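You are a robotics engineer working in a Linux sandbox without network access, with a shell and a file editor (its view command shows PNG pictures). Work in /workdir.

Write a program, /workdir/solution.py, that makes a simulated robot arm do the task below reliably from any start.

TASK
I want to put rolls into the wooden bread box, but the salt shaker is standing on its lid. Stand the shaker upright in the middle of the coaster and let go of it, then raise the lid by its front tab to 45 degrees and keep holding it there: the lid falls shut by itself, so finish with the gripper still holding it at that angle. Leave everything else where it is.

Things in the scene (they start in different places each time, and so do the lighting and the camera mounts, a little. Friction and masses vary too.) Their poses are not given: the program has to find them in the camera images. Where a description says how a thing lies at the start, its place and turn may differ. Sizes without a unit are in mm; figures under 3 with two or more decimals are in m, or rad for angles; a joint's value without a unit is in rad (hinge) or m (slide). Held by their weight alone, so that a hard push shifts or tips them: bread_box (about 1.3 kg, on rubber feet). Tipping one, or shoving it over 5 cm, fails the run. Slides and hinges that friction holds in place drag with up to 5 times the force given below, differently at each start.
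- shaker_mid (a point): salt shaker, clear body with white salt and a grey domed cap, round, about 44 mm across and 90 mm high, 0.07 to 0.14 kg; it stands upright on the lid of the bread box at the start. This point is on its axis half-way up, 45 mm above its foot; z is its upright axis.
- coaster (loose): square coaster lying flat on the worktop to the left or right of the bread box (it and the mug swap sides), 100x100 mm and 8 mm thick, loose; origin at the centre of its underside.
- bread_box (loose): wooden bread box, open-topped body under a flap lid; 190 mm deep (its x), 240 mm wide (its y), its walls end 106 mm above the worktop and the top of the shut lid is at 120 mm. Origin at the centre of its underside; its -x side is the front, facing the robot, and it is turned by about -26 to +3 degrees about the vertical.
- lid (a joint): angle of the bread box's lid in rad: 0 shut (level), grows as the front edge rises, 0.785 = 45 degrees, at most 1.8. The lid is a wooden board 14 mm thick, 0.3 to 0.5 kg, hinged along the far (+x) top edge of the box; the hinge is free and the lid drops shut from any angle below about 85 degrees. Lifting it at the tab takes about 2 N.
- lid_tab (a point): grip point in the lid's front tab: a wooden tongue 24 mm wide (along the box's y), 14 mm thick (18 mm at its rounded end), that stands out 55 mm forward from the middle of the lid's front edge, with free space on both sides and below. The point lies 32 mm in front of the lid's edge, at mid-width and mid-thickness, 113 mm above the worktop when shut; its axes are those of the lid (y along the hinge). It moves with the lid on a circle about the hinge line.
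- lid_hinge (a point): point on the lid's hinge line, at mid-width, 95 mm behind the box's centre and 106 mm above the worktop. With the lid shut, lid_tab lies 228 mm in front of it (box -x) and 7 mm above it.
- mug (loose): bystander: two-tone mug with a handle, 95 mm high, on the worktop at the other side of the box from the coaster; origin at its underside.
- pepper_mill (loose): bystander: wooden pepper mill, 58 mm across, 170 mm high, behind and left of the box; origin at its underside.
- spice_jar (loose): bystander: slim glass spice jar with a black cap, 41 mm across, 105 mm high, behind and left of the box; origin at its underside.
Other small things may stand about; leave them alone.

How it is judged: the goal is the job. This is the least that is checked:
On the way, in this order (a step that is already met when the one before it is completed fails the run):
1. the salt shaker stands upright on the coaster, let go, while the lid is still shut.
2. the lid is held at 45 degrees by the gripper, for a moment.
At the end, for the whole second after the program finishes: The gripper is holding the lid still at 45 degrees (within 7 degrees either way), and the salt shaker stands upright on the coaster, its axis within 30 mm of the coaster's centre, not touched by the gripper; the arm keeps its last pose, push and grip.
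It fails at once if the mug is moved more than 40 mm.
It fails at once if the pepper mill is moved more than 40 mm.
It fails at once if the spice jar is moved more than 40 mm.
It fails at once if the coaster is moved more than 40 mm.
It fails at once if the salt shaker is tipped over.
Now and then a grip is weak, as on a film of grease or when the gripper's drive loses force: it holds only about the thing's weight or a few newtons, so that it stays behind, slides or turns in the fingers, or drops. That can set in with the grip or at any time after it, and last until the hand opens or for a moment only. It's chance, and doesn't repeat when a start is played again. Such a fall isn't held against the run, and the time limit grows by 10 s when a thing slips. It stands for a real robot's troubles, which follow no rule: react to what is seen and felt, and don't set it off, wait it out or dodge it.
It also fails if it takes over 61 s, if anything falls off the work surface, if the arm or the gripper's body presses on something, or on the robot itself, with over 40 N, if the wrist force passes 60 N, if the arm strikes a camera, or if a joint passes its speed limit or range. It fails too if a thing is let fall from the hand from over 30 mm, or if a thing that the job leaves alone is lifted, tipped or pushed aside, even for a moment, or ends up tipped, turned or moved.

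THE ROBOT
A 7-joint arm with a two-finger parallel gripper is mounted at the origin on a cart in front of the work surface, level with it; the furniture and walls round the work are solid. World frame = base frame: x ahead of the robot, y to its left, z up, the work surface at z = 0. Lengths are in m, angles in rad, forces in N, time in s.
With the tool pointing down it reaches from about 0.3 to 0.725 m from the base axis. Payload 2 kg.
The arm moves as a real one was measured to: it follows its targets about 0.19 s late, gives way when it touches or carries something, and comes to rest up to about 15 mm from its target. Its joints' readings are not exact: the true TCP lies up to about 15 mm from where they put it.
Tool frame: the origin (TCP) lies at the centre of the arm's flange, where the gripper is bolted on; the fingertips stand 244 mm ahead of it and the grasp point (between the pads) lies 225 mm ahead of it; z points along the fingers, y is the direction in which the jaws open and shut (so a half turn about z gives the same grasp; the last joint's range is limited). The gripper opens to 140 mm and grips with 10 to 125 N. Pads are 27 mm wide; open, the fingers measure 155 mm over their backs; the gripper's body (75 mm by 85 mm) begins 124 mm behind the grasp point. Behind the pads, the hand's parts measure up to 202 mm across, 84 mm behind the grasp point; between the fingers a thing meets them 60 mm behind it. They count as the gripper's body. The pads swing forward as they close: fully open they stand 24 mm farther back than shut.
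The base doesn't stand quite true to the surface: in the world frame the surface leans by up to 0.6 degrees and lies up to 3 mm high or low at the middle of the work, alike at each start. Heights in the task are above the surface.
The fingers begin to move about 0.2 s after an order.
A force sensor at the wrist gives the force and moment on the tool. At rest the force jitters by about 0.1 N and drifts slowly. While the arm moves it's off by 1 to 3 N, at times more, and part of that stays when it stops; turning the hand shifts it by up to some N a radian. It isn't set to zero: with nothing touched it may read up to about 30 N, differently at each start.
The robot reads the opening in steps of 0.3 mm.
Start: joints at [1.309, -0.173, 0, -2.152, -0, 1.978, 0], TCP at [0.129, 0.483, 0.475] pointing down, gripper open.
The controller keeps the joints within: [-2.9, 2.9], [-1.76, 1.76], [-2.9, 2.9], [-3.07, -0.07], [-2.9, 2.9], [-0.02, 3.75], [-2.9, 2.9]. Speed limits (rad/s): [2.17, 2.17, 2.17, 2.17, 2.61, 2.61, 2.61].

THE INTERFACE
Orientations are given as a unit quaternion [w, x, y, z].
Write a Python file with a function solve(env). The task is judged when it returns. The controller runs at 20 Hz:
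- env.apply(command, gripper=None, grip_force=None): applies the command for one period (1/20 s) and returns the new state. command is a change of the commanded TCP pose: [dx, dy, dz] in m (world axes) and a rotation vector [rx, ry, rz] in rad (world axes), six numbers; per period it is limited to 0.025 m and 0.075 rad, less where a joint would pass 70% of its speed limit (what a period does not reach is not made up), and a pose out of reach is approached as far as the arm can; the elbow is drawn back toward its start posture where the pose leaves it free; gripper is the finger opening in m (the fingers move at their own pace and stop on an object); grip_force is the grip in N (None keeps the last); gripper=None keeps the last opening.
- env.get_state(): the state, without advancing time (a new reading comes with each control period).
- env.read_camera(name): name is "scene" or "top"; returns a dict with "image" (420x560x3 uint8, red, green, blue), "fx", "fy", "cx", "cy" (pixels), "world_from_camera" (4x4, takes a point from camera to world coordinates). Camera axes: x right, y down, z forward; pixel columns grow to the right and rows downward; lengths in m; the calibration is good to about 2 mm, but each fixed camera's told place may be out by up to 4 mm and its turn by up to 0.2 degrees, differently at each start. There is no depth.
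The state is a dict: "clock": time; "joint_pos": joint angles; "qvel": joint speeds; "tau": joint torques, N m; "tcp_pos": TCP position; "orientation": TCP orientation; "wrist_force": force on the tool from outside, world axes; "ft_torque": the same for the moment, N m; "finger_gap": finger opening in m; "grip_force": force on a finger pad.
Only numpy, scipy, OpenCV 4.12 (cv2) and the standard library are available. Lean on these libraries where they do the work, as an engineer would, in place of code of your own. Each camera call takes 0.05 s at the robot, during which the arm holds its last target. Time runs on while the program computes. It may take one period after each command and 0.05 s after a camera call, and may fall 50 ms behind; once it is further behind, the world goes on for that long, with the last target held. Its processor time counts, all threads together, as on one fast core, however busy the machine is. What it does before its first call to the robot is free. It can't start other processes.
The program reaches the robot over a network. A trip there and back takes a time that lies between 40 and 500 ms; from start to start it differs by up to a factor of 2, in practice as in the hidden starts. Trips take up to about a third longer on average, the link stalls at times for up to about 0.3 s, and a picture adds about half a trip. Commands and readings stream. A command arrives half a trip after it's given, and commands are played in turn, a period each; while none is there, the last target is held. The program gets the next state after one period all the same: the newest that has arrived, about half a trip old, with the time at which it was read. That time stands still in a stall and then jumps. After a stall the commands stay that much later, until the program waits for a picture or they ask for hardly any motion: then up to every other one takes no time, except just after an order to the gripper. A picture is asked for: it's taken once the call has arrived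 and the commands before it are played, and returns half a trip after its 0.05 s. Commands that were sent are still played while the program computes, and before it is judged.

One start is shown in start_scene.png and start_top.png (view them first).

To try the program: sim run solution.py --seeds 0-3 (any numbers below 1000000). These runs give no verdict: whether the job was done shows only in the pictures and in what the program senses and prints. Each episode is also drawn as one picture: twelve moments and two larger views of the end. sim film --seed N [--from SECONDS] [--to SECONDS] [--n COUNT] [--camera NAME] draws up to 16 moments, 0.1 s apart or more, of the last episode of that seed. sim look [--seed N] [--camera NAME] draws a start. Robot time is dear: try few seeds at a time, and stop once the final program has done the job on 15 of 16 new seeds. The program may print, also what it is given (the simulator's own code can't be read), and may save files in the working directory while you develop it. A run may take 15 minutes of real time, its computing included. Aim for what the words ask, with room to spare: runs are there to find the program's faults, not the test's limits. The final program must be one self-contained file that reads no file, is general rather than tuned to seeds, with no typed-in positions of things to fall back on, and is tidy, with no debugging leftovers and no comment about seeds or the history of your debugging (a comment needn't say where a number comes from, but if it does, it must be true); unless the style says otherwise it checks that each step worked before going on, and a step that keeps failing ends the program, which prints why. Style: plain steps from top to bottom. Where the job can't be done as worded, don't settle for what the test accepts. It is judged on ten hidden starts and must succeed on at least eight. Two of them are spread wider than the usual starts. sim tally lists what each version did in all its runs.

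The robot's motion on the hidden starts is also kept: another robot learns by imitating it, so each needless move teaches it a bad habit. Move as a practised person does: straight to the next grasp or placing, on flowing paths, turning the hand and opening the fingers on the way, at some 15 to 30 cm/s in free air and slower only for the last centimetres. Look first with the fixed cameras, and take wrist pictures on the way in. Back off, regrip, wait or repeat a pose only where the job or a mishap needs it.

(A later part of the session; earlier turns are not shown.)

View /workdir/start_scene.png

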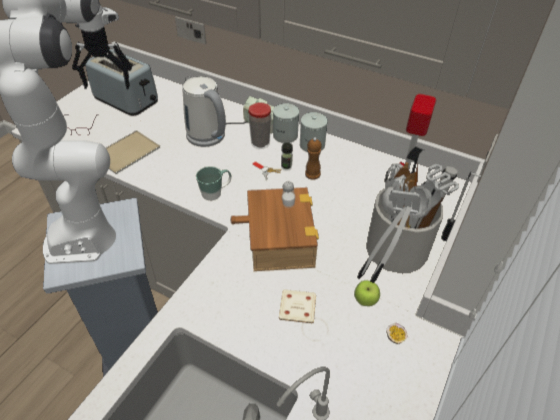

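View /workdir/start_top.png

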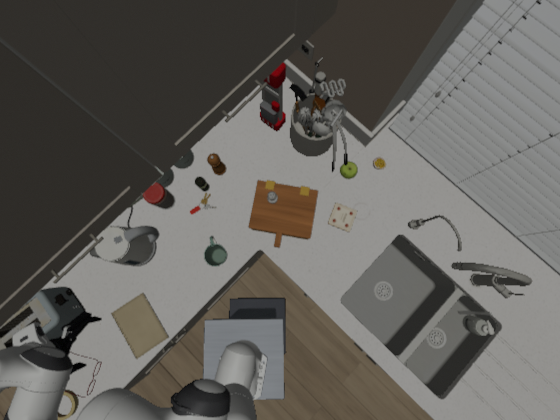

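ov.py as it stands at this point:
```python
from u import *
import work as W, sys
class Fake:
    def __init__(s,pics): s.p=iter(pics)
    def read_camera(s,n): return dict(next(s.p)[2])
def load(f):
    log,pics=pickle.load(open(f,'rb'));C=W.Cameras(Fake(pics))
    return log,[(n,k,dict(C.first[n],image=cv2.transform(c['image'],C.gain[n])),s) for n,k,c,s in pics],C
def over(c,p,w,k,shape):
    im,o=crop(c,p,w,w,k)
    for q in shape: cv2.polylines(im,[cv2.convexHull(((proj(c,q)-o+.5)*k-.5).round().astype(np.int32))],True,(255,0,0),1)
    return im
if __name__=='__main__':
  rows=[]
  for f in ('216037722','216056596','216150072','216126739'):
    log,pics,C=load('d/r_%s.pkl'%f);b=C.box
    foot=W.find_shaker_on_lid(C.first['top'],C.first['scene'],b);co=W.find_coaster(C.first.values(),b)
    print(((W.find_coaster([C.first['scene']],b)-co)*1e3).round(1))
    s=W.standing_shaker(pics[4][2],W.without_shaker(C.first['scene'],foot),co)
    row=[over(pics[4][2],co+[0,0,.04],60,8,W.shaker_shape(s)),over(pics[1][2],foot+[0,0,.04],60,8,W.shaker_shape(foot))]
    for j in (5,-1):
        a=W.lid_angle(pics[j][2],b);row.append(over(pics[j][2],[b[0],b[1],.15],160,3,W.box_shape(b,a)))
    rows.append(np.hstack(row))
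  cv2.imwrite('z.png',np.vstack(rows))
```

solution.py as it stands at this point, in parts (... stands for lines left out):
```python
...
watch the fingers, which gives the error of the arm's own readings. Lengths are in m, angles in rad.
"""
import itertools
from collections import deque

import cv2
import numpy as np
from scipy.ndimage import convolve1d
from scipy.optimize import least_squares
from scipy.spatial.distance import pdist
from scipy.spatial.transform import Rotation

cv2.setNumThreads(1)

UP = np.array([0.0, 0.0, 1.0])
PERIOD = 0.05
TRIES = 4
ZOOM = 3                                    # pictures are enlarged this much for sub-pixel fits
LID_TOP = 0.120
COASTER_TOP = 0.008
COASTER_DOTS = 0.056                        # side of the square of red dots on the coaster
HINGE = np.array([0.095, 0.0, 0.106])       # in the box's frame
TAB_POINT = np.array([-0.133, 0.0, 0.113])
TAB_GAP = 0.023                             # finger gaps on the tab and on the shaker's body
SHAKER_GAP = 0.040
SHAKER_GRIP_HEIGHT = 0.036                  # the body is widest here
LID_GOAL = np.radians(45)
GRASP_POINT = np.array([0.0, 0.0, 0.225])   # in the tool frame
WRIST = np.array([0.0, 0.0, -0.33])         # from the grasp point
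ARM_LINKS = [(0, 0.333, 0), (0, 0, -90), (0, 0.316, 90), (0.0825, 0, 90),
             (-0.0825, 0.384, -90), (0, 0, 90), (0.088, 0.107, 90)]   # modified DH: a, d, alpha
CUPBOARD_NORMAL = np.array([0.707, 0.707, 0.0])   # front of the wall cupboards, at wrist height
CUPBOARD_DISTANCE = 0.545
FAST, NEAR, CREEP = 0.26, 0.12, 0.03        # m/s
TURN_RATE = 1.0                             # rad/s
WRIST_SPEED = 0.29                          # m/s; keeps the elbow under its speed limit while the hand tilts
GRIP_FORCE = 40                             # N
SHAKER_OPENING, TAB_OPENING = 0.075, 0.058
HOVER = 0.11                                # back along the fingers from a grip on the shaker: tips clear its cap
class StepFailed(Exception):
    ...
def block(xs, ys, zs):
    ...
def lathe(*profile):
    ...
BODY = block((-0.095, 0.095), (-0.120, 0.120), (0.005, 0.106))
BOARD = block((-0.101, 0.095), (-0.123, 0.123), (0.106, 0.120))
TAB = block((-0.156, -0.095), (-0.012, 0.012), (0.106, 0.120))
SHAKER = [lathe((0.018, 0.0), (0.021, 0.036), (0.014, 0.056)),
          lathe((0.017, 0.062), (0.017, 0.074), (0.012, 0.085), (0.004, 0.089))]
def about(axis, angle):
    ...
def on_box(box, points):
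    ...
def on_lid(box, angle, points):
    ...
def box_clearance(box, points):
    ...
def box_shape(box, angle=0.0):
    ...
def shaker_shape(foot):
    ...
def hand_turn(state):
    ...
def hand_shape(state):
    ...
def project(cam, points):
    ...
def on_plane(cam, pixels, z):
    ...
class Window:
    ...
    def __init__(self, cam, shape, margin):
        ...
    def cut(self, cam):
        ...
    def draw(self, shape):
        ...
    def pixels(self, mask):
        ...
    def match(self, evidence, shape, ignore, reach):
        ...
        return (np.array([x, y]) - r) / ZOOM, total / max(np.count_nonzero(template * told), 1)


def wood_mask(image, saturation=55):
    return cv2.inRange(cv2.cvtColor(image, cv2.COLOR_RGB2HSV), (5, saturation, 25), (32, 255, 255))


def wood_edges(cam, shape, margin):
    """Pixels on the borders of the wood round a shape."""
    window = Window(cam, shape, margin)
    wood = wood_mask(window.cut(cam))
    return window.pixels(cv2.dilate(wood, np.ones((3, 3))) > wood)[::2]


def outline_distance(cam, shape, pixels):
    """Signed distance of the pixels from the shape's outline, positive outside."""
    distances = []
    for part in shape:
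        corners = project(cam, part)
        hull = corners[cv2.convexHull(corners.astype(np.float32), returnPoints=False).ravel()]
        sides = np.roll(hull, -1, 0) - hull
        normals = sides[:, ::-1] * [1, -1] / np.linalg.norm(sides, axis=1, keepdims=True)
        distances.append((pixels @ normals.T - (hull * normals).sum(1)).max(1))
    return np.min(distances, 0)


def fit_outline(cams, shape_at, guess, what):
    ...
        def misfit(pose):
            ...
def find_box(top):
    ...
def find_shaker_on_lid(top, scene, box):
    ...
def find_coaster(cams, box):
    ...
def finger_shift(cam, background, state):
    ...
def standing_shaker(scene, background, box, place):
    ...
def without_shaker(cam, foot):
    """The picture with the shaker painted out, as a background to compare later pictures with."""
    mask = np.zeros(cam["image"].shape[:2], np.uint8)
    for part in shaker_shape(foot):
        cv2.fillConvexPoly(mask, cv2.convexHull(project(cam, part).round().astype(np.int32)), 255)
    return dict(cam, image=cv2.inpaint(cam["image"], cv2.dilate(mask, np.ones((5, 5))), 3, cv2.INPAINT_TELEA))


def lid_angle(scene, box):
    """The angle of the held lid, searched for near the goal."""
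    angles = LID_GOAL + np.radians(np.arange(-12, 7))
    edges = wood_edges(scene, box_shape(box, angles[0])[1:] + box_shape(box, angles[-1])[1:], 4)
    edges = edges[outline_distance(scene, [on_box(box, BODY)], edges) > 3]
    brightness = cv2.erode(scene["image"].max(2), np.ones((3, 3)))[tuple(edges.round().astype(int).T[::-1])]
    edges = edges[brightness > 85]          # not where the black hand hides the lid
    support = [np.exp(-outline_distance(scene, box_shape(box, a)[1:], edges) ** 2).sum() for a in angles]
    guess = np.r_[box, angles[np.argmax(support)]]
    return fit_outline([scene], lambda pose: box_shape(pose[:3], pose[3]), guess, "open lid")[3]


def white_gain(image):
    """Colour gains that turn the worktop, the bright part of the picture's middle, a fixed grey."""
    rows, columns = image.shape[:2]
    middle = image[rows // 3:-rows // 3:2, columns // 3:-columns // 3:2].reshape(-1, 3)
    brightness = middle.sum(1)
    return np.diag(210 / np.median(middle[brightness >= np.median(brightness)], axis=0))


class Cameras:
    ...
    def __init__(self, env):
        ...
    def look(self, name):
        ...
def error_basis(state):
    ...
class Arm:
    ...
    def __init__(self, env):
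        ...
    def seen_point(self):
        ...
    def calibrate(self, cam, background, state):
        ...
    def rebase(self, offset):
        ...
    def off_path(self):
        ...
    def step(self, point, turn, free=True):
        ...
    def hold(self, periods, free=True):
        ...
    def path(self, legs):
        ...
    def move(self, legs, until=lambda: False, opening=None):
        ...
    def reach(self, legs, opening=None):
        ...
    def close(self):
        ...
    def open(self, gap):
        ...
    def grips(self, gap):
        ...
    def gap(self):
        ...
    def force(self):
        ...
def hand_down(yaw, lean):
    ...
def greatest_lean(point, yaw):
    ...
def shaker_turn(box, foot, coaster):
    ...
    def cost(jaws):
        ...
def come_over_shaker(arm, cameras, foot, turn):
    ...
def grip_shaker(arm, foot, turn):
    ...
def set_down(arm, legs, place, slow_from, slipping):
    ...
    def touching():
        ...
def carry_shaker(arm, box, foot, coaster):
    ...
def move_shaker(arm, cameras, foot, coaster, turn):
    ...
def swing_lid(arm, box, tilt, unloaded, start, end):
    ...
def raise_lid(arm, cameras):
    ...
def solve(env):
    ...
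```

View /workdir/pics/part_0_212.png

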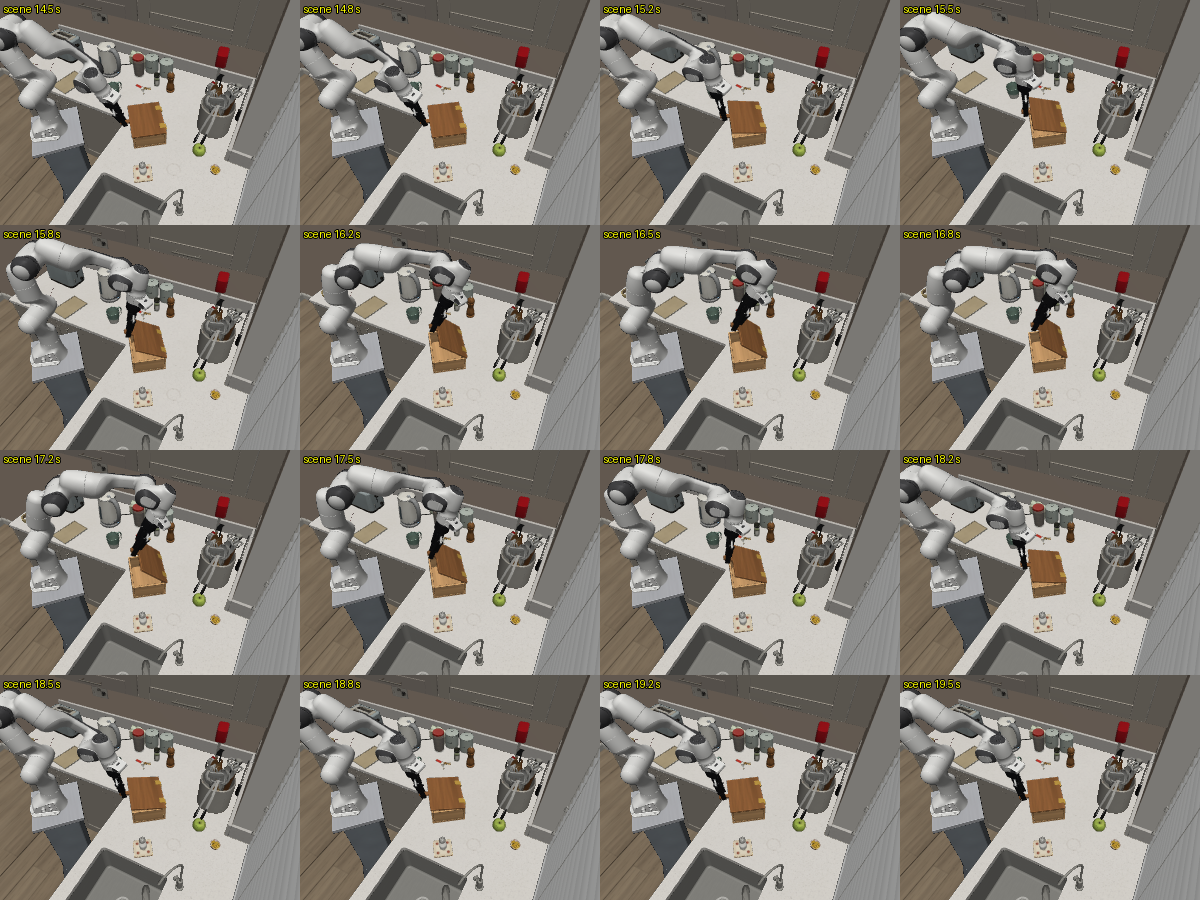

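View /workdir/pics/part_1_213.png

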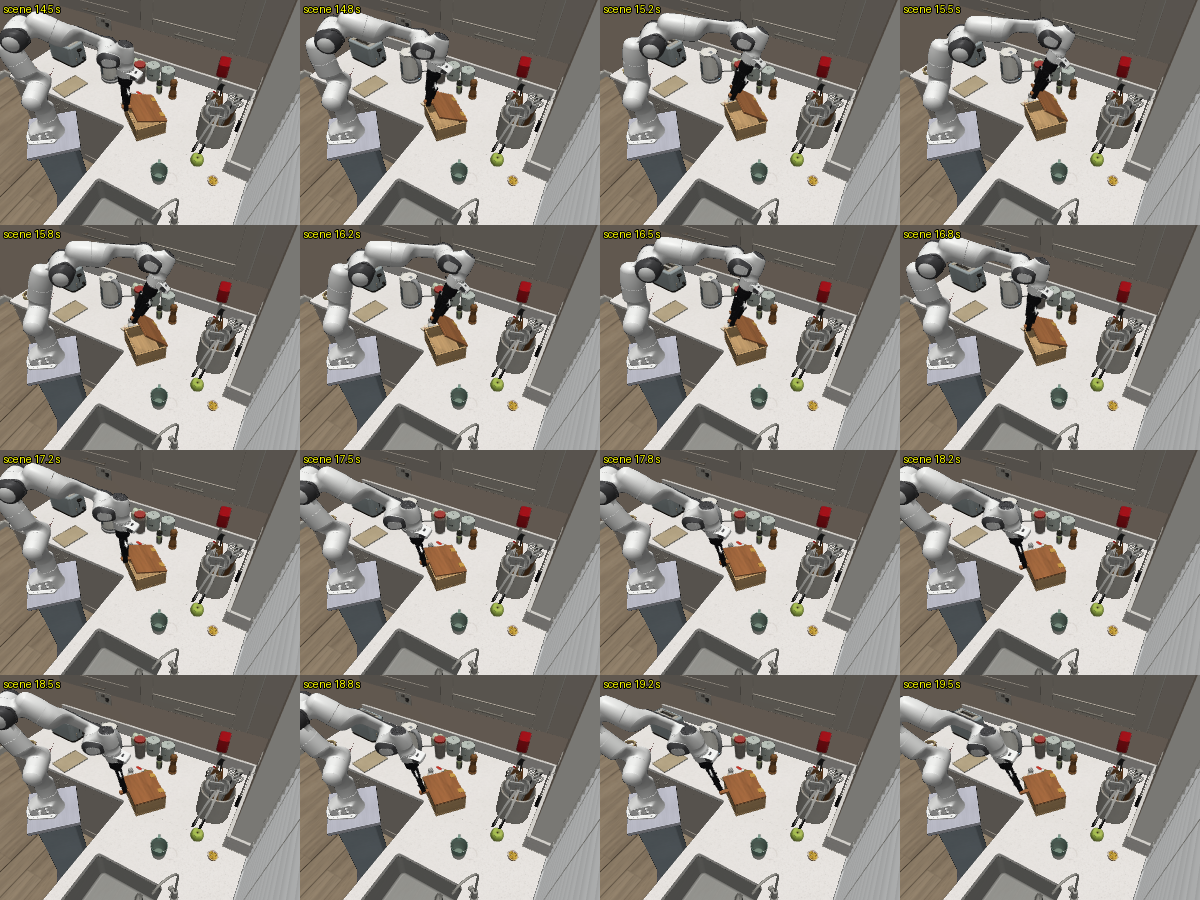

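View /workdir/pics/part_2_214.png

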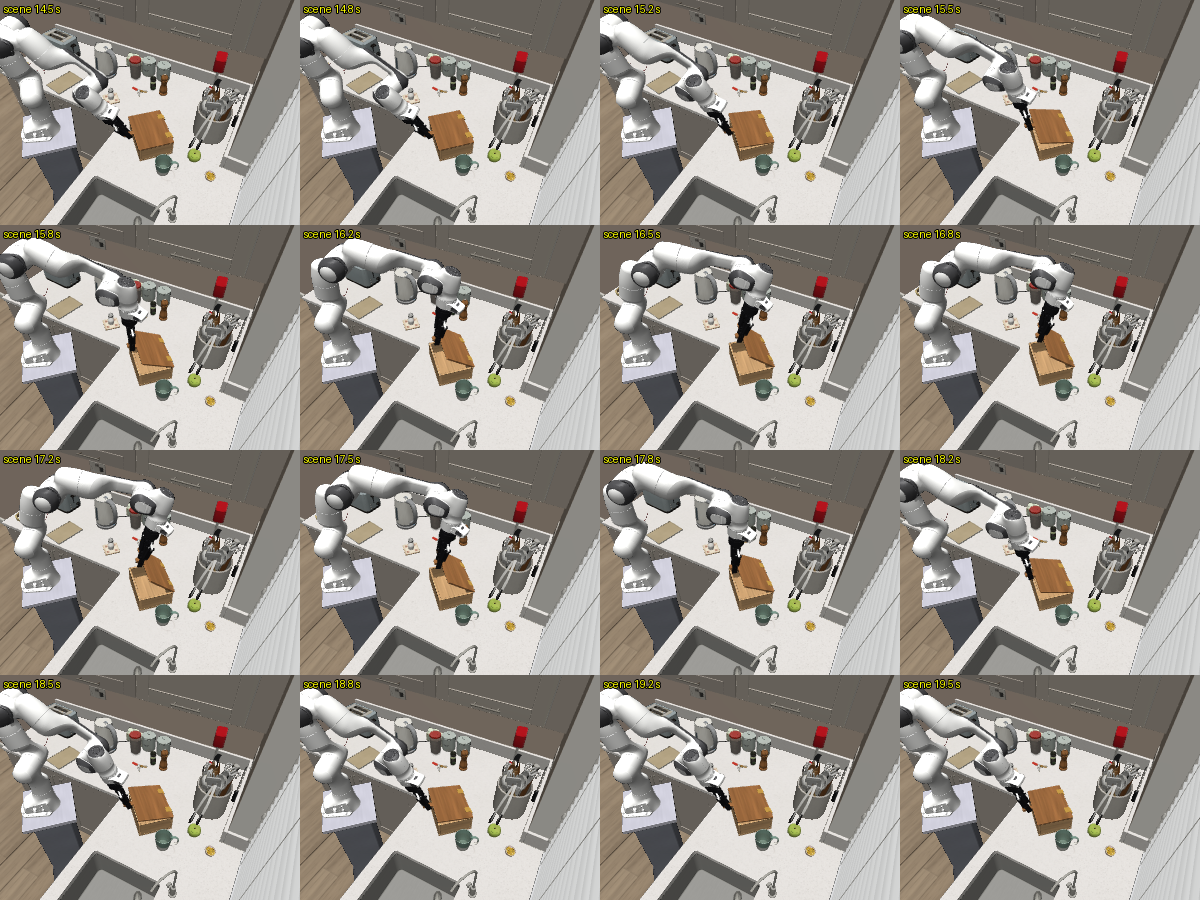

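```bash
cd /workdir; cat solution.py harness.py probe.py > dev.py; sim run dev.py --seeds 212-214 | grep -v -e drawn -e peaks; cp solution.py work.py; cat > t11.py <<'E'
from ov import *
np.set_printoptions(linewidth=220)
T=[]
for f in sorted(glob.glob('d/r_*'))[-3:]:
    log,pics,C=load(f);b=C.box;c=pics[5][2];a=W.lid_angle(c,b)
    angles = W.LID_GOAL + np.radians(np.arange(-12, 7))
    e = W.wood_edges(c, W.box_shape(b, angles[0])[1:] + W.box_shape(b, angles[-1])[1:], 4)
    e = e[W.outline_distance(c, [W.on_box(b, W.BODY)], e) > 3]
    br = cv2.erode(c["image"].max(2), np.ones((3, 3)))[tuple(e.round().astype(int).T[::-1])];e=e[br>85]
    print(np.degrees(a),np.round([np.exp(-W.outline_distance(c, W.box_shape(b, a)[1:], e) ** 2).sum() for a in angles]))
    p=[b[0],b[1],.17];im=over(c,p,110,6,W.box_shape(b,W.LID_GOAL));o=crop(c,p,110,110,6)[1]
    for q in e: cv2.circle(im,tuple(((q-o+.5)*6).astype(int)),1,(0,0,255),-1)
    T.append(np.vstack([im,crop(c,p,110,110,6)[0]]))
cv2.imwrite('z.png',np.hstack(T))
E
python3 t11.py
```

View /workdir/z.png

```text
seed 212: ran (25.77 s)
  printed:
    DBG standing_shaker [ 2.7 -0.9  0. ]
    DBG lid_angle 41.1
    The tab is not held firmly; taking it again.
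    DBG lid_angle 44.3
    Done: the shaker stands on the coaster and the lid is held at 44 degrees.
    d/r_218053661.pkl
seed 213: ran (16.88 s)
  printed:
    DBG standing_shaker [3.1 2.8 0. ]
    DBG lid_angle 43.9
    Done: the shaker stands on the coaster and the lid is held at 44 degrees.
    d/r_218028845.pkl
seed 214: ran (25.82 s)
  printed:
    DBG standing_shaker [ 1.6 -4.1  0. ]
    DBG lid_angle 39.9
    The tab is not held firmly; taking it again.
    DBG lid_angle 44.5
    Done: the shaker stands on the coaster and the lid is held at 44 degrees.
    d/r_218052260.pkl
3 run
43.88342719674466 [112. 114. 118. 124. 129. 131. 131. 133. 134. 134. 134. 132. 125. 109. 100.  95.  90.  88.  84.]
39.89320036188361 [77. 80. 78. 77. 78. 81. 82. 82. 80. 74. 72. 78. 66. 47. 42. 38. 34. 33. 32.]
41.09423805376949 [49. 50. 51. 53. 60. 63. 63. 68. 74. 76. 75. 70. 66. 47. 36. 32. 28. 25. 24.]
```

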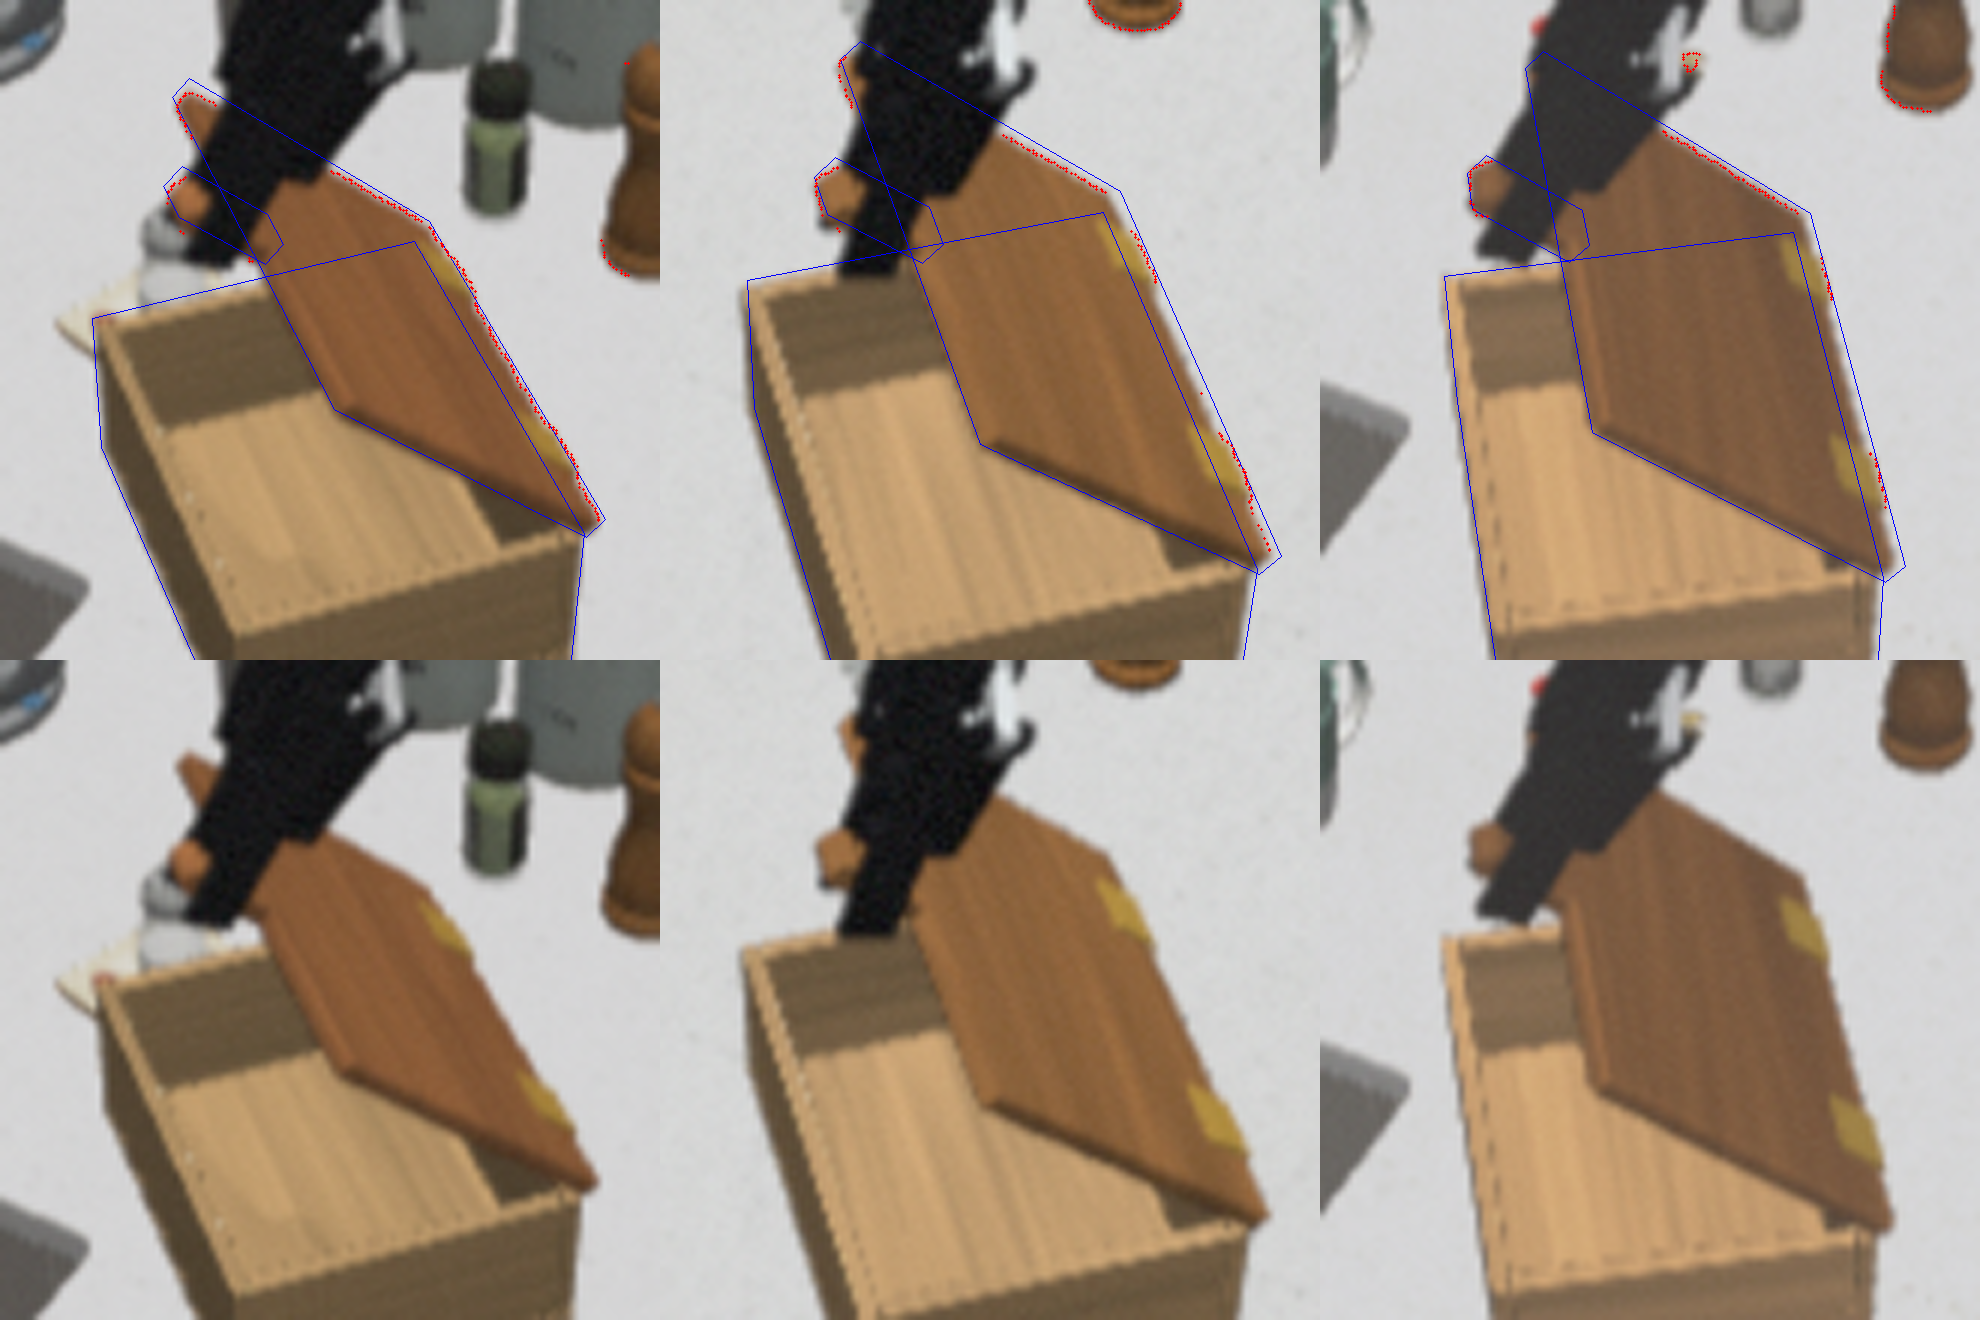

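```bash
cd /workdir; python3 - <<'E'
s=open('solution.py').read()
a=s.index('def lid_angle');b=s.index('def white_gain')
s=s[:a]+'''def lid_angle(scene, box):
    """The angle of the held lid: found roughly from the tab's end, then fitted together with the box's pose."""
    angles = LID_GOAL + np.radians(np.arange(-12, 7))
    tab_end = block((-0.156, -0.146), (-0.012, 0.012), (0.106, 0.120))
    ends = [on_lid(box, angle, tab_end) for angle in angles]
    window = Window(scene, ends, 2)
    picture = window.cut(scene)
    lit_wood = (wood_mask(picture) > 0) & (picture.max(2) > 85)     # leaves out the black hand
    rough = angles[np.argmax([lit_wood[window.draw([end]) > 0].mean() for end in ends])]
    return fit_outline([scene], lambda pose: box_shape(pose[:3], pose[3]), np.r_[box, rough], "open lid")[3]


'''+s[b:]
open('work.py','w').write(s)
E
cat > t12.py <<'E'
from ov import *
fo=W.fit_outline
for f in sorted(glob.glob('d/r_*')):
    log,pics,C=load(f);b=C.box
    for n,k,c,s in pics[5:]:
        if .02<s['finger_gap']<.026:
            g=[]
            def spy(cams,sh,guess,w): g.append(guess[3]);return fo(cams,sh,guess,w)
            W.fit_outline=spy;a=W.lid_angle(c,b);W.fit_outline=fo
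            m=[np.degrees(fo([c],lambda p:W.box_shape(p[:3],p[3]),np.r_[b,np.radians(x)],'')[3]) for x in (39,41,43,45,47,49)]
            print(f[-8:-4],'%.2f rough %.0f fit %.1f'%(b[2],np.degrees(g[0]),np.degrees(a)),np.round(m,1))
E
python3 t12.py
```

```text
7075 -0.16 rough 46 fit 44.8 [39.  44.7 44.7 44.8 44.8 44.8]
0299 0.23 rough 45 fit 44.6 [39.6 44.4 44.5 44.6 44.9 50.4]
7722 -0.46 rough 44 fit 44.8 [44.4 44.7 44.7 44.8 44.8 44.9]
0305 -0.08 rough 45 fit 45.0 [41.5 44.4 45.  45.  45.  46.8]
1801 -0.57 rough 42 fit 45.8 [45.8 45.8 45.9 45.9 46.  46.1]
6596 -0.27 rough 45 fit 44.8 [44.8 44.8 44.8 44.8 44.8 44.8]
6596 -0.27 rough 45 fit 44.8 [44.7 44.7 44.7 44.8 44.8 44.7]
6739 -0.82 rough 33 fit 37.5 [44.5 44.2 44.3 44.6 44.4 44.5]
0072 -0.38 rough 44 fit 45.2 [45.2 45.1 45.1 45.2 45.2 45.2]
0072 -0.38 rough 45 fit 44.9 [44.8 44.8 44.8 44.9 44.9 44.9]
7314 -0.05 rough 44 fit 44.7 [41.7 44.5 44.5 44.6 44.7 47.5]
8575 -0.86 rough 39 fit 44.9 [44.9 44.9 44.9 44.9 44.9 45. ]
2227 -0.22 rough 45 fit 44.5 [42.9 44.3 44.3 44.5 44.5 44.4]
7938 -0.17 rough 44 fit 44.7 [44.6 44.6 44.7 44.7 44.7 44.7]
8772 -0.53 rough 43 fit 44.2 [44.1 44.1 44.2 44.2 44.  44. ]
9102 -0.13 rough 44 fit 43.9 [40.7 43.7 43.9 43.8 43.8 47.9]
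3248 0.17 rough 44 fit 44.6 [39.5 44.6 44.6 44.6 44.7 49. ]
0858 -0.71 rough 43 fit 44.1 [44.1 44.1 44.1 44.1 44.1 44.1]
1720 -0.39 rough 48 fit 48.1 [47.9 48.  48.  48.  48.1 48.1]
8272 -0.29 rough 44 fit 44.9 [44.8 44.8 44.9 44.9 44.9 45. ]
9171 -0.39 rough 44 fit 45.4 [45.4 45.4 45.4 45.4 45.4 45.4]
4521 -0.60 rough 43 fit 44.4 [44.4 44.4 44.4 44.4 44.4 44.4]
4521 -0.60 rough 40 fit 44.1 [44.1 44.1 44.3 44.3 49.4 52.6]
4822 -0.17 rough 45 fit 45.2 [40.3 40.9 45.2 45.2 45.2 45.5]
8845 0.08 rough 45 fit 44.0 [39.1 43.9 43.9 44.  44.  48.6]
2260 -0.03 rough 45 fit 44.7 [39.9 42.8 44.7 44.7 44.9 48.7]
2260 -0.03 rough 43 fit 44.4 [41.6 43.5 44.4 44.5 47.1 48.5]
3661 -0.16 rough 45 fit 45.0 [40.  41.  45.  45.  45.1 45.1]
3661 -0.16 rough 44 fit 44.3 [39.5 41.2 44.3 44.4 44.4 47.5]
```

```bash
cd /workdir; python3 - <<'E'
s=open('solution.py').read()
a=s.index('def lid_angle');b=s.index('def white_gain')
s=s[:a]+'''def lid_angle(scene, box):
    """The held lid's angle, fitted together with the box's pose from several starts: the best fit counts."""
    def shape_at(pose):
        return box_shape(pose[:3], pose[3])

    starts = [np.r_[box, LID_GOAL + np.radians(off)] for off in (-8, -4, -0.5, 3)]
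    fits = [fit_outline([scene], shape_at, start, "open lid") for start in starts]
    edges = wood_edges(scene, shape_at(starts[0]) + shape_at(starts[-1]), 4)
    return max(fits, key=lambda pose: np.exp(-outline_distance(scene, shape_at(pose), edges) ** 2).sum())[3]


'''+s[b:]
open('work.py','w').write(s)
E
cat > t12.py <<'E'
from ov import *
import time
G=W.LID_GOAL
for f in sorted(glob.glob('d/r_*')):
    log,pics,C=load(f);b=C.box
    for n,k,c,s in pics[5:]:
        if .02<s['finger_gap']<.026:
            r=[];t=time.process_time()
            for off in (0,-2,2,4,6):
                W.LID_GOAL=G+np.radians(off);r.append(np.degrees(W.lid_angle(c,b)))
            print(f[-8:-4],'%.2f'%b[2],np.round(r,1),'%.2f'%((time.process_time()-t)/5))
E
OMP_NUM_THREADS=1 python3 t12.py
```

```text
7075 -0.16 [44.7 44.7 44.7 44.7 44.7] 0.30
0299 0.23 [44.6 44.5 44.5 44.6 44.5] 0.36
7722 -0.46 [44.7 44.4 44.4 44.7 44.7] 0.58
0305 -0.08 [45. 45. 45. 45. 45.] 0.46
1801 -0.57 [45.9 45.8 45.8 45.8 45.9] 0.52
6596 -0.27 [44.8 44.8 44.8 44.8 44.8] 0.37
6596 -0.27 [44.8 44.8 44.8 44.8 44.8] 0.30
6739 -0.82 [44.2 44.3 44.3 44.2 44.3] 0.35
0072 -0.38 [45.2 45.1 45.2 45.2 45.1] 0.27
0072 -0.38 [44.9 44.8 44.9 44.9 44.8] 0.32
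7314 -0.05 [44.7 44.6 44.5 44.6 44.7] 0.34
8575 -0.86 [44.9 44.9 44.9 44.9 44.9] 0.26
2227 -0.22 [44.3 44.5 44.3 44.4 44.3] 0.29
7938 -0.17 [44.6 44.7 44.7 44.6 44.7] 0.28
8772 -0.53 [44.2 44.2 44.2 44.2 44.2] 0.26
9102 -0.13 [43.8 43.8 43.9 43.8 43.8] 0.26
3248 0.17 [44.6 44.6 44.6 44.6 44.6] 0.22
0858 -0.71 [44.1 44.1 44.1 44.1 44.1] 0.23
1720 -0.39 [48.  48.  48.  48.  48.1] 0.36
8272 -0.29 [44.9 44.8 44.8 44.9 44.9] 0.41
9171 -0.39 [45.4 45.4 45.4 45.4 45.4] 0.38
4521 -0.60 [44.4 44.4 44.4 44.4 44.4] 0.42
4521 -0.60 [44.3 44.3 44.3 44.3 44.3] 0.44
4822 -0.17 [45.2 45.2 45.2 45.2 45.2] 0.30
8845 0.08 [43.9 43.9 43.9 43.9 43.9] 0.31
2260 -0.03 [44.7 44.7 44.7 44.7 44.7] 0.35
2260 -0.03 [44.5 41.6 41.6 44.5 44.4] 0.38
3661 -0.16 [41.  40.  40.  41.  45.1] 0.29
3661 -0.16 [41.2 39.5 44.3 41.2 44.3] 0.36
```

```bash
cd /workdir; python3 - <<'E'
s=open('work.py').read()
a=s.index('def wood_edges');b=s.index('def outline_distance')
s=s[:a]+'''def wood_edges(cam, shape, margin):
    """Pixels on the borders of the wood round a shape, except where the black hand hides the wood."""
    window = Window(cam, shape, margin)
    picture = window.cut(cam)
    wood = wood_mask(picture)
    black = cv2.inRange(picture, (0, 0, 0), (75, 75, 75)) & ~wood
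    hidden = cv2.dilate(black, np.ones((3 * ZOOM, 3 * ZOOM)))
    return window.pixels(cv2.dilate(wood, np.ones((3, 3))) > (wood | hidden))[::2]


'''+s[b:]
open('work.py','w').write(s)
E
OMP_NUM_THREADS=1 python3 t12.py; cat > t13.py <<'E'
from ov import *
import solution as S
D=[]
for i in range(40):
    d=L(i);r=[]
    for M in (W,S):
        C=M.Cameras(Fake([(0,0,d['top']),(0,0,d['scene'])]));r.append(np.r_[C.box,M.find_shaker_on_lid(C.first['top'],C.first['scene'],C.box)[:2],M.find_coaster(C.first.values(),C.box)[:2]])
    D.append(r[0]-r[1])
print((abs(np.array(D)).max(0)*1e3).round(1))
E
python3 t13.py
```

```text
7075 -0.16 [44.4 44.7 44.8 44.4 44.4] 0.25
0299 0.23 [45. 45. 45. 45. 45.] 0.27
7722 -0.46 [43.1 42.9 43.2 43.2 43.2] 0.27
0305 -0.08 [42.7 42.2 44.8 44.8 43.3] 0.40
1801 -0.57 [45.9 45.7 45.7 45.7 45.9] 0.44
6596 -0.26 [44.5 44.5 44.5 44.5 44.5] 0.22
6596 -0.26 [44.3 44.3 44.3 44.3 44.3] 0.26
6739 -0.82 [44.  43.8 43.8 43.8 44. ] 0.37
0072 -0.38 [44.4 44.9 44.4 44.9 44.9] 0.47
0072 -0.38 [44.2 44.2 44.2 44.2 44.2] 0.27
7314 -0.05 [44.5 44.6 44.6 44.6 44.5] 0.28
8575 -0.86 [44.9 44.9 44.9 44.9 44.9] 0.23
2227 -0.22 [44.2 44.2 44.2 44.2 44.2] 0.26
7938 -0.17 [44.5 44.5 44.5 44.5 44.5] 0.18
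8772 -0.53 [44.1 44.  44.1 44.1 44.1] 0.20
9102 -0.13 [42.1 42.3 42.3 42.1 42.1] 0.33
3248 0.17 [44.9 44.9 44.9 44.9 44.9] 0.35
0858 -0.71 [44. 44. 44. 44. 44.] 0.30
1720 -0.39 [47.7 47.7 47.7 47.7 47.7] 0.20
8272 -0.29 [44.3 44.2 44.3 44.3 44.3] 0.38
9171 -0.39 [44.5 44.5 44.5 44.5 44.5] 0.39
4521 -0.60 [44. 44. 44. 44. 44.] 0.44
4521 -0.60 [43.8 43.8 43.8 43.8 43.8] 0.27
4822 -0.17 [44.5 43.9 44.  44.4 44. ] 0.29
8845 0.08 [44.2 44.1 44.1 44.2 44.2] 0.29
2260 -0.03 [37.1 36.7 37.6 37.5 37.1] 0.35
2260 -0.03 [37.6 36.8 38.1 36.4 38.2] 0.41
3661 -0.16 [43.  42.9 42.5 43.  42.6] 0.45
3661 -0.16 [41.  41.7 41.7 42.3 42.3] 0.46
[0.1 0.  1.2 0.4 0.3 0.  0. ]
```

```bash
cd /workdir; python3 - <<'E'
s=open('solution.py').read()
a=s.index('def lid_angle');b=s.index('def white_gain')
s=s[:a]+'''def lid_angle(scene, box):
    """The held lid's angle, from where its side that faces the camera stands out against what is beneath."""
    box = fit_outline([scene], lambda pose: box_shape(pose, LID_GOAL), box, "open bread box")
    brightness = scene["image"].mean(2)
    side, beneath = (block(np.linspace(-0.095, -0.01, 25), [-0.123], [z]) for z in (0.111, 0.101))

    def shade(points, angle):
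        return map_coordinates(brightness, project(scene, on_lid(box, angle, points)).T[::-1], order=1).mean()

    return max(LID_GOAL + np.radians(np.arange(-12, 8, 0.25)), key=lambda a: shade(beneath, a) - shade(side, a))


'''+s[b:]
s=s.replace('import convolve1d','import convolve1d, map_coordinates')
open('work.py','w').write(s)
E
OMP_NUM_THREADS=1 python3 t12.py
```

```text
7075 -0.16 [44.2 44.2 44.2 44.2 44.2] 0.08
0299 0.23 [44.2 44.2 44.2 44.2 44.2] 0.06
7722 -0.46 [44.5 44.5 44.8 44.5 44.5] 0.08
0305 -0.08 [44.5 44.5 44.5 44.5 44.8] 0.09
1801 -0.57 [44.8 44.5 44.8 44.7 44.8] 0.08
6596 -0.27 [44. 44. 44. 44. 44.] 0.05
6596 -0.27 [44.2 44.  44.2 44.2 44. ] 0.08
6739 -0.82 [44.  43.5 44.2 44.  43.8] 0.09
0072 -0.38 [44.2 44.  44.5 44.2 44.2] 0.10
0072 -0.38 [43.8 43.7 44.  44.  44. ] 0.12
7314 -0.05 [44.2 44.  44.  44.  44.2] 0.09
8575 -0.86 [44.2 44.  44.8 44.2 44. ] 0.09
2227 -0.22 [44. 44. 44. 44. 44.] 0.11
7938 -0.17 [44.5 44.2 44.8 44.5 44.8] 0.11
8772 -0.53 [43.5 43.2 43.2 43.2 43.2] 0.11
9102 -0.13 [43.8 43.5 43.5 43.5 43.8] 0.12
3248 0.17 [44. 44. 44. 44. 44.] 0.11
0858 -0.71 [43.5 42.8 43.2 43.2 43. ] 0.11
1720 -0.39 [47.5 47.5 47.5 47.8 47.8] 0.11
8272 -0.29 [45.  44.7 45.  45.  45. ] 0.11
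9171 -0.39 [44.8 44.5 44.8 44.7 44.8] 0.13
4521 -0.60 [44.8 44.5 44.8 44.7 44.5] 0.14
4521 -0.60 [44.8 44.5 44.5 44.2 44.2] 0.10
4822 -0.17 [44.8 44.7 45.  45.  44.8] 0.09
8845 0.08 [43.5 43.5 43.5 43.5 43.5] 0.11
2260 -0.03 [44.2 44.2 44.2 44.  44.2] 0.08
2260 -0.03 [44.  43.7 43.8 43.8 43.8] 0.08
3661 -0.16 [44.8 44.7 44.8 44.7 44.8] 0.07
3661 -0.16 [44.2 44.  44.  44.  44. ] 0.07
```

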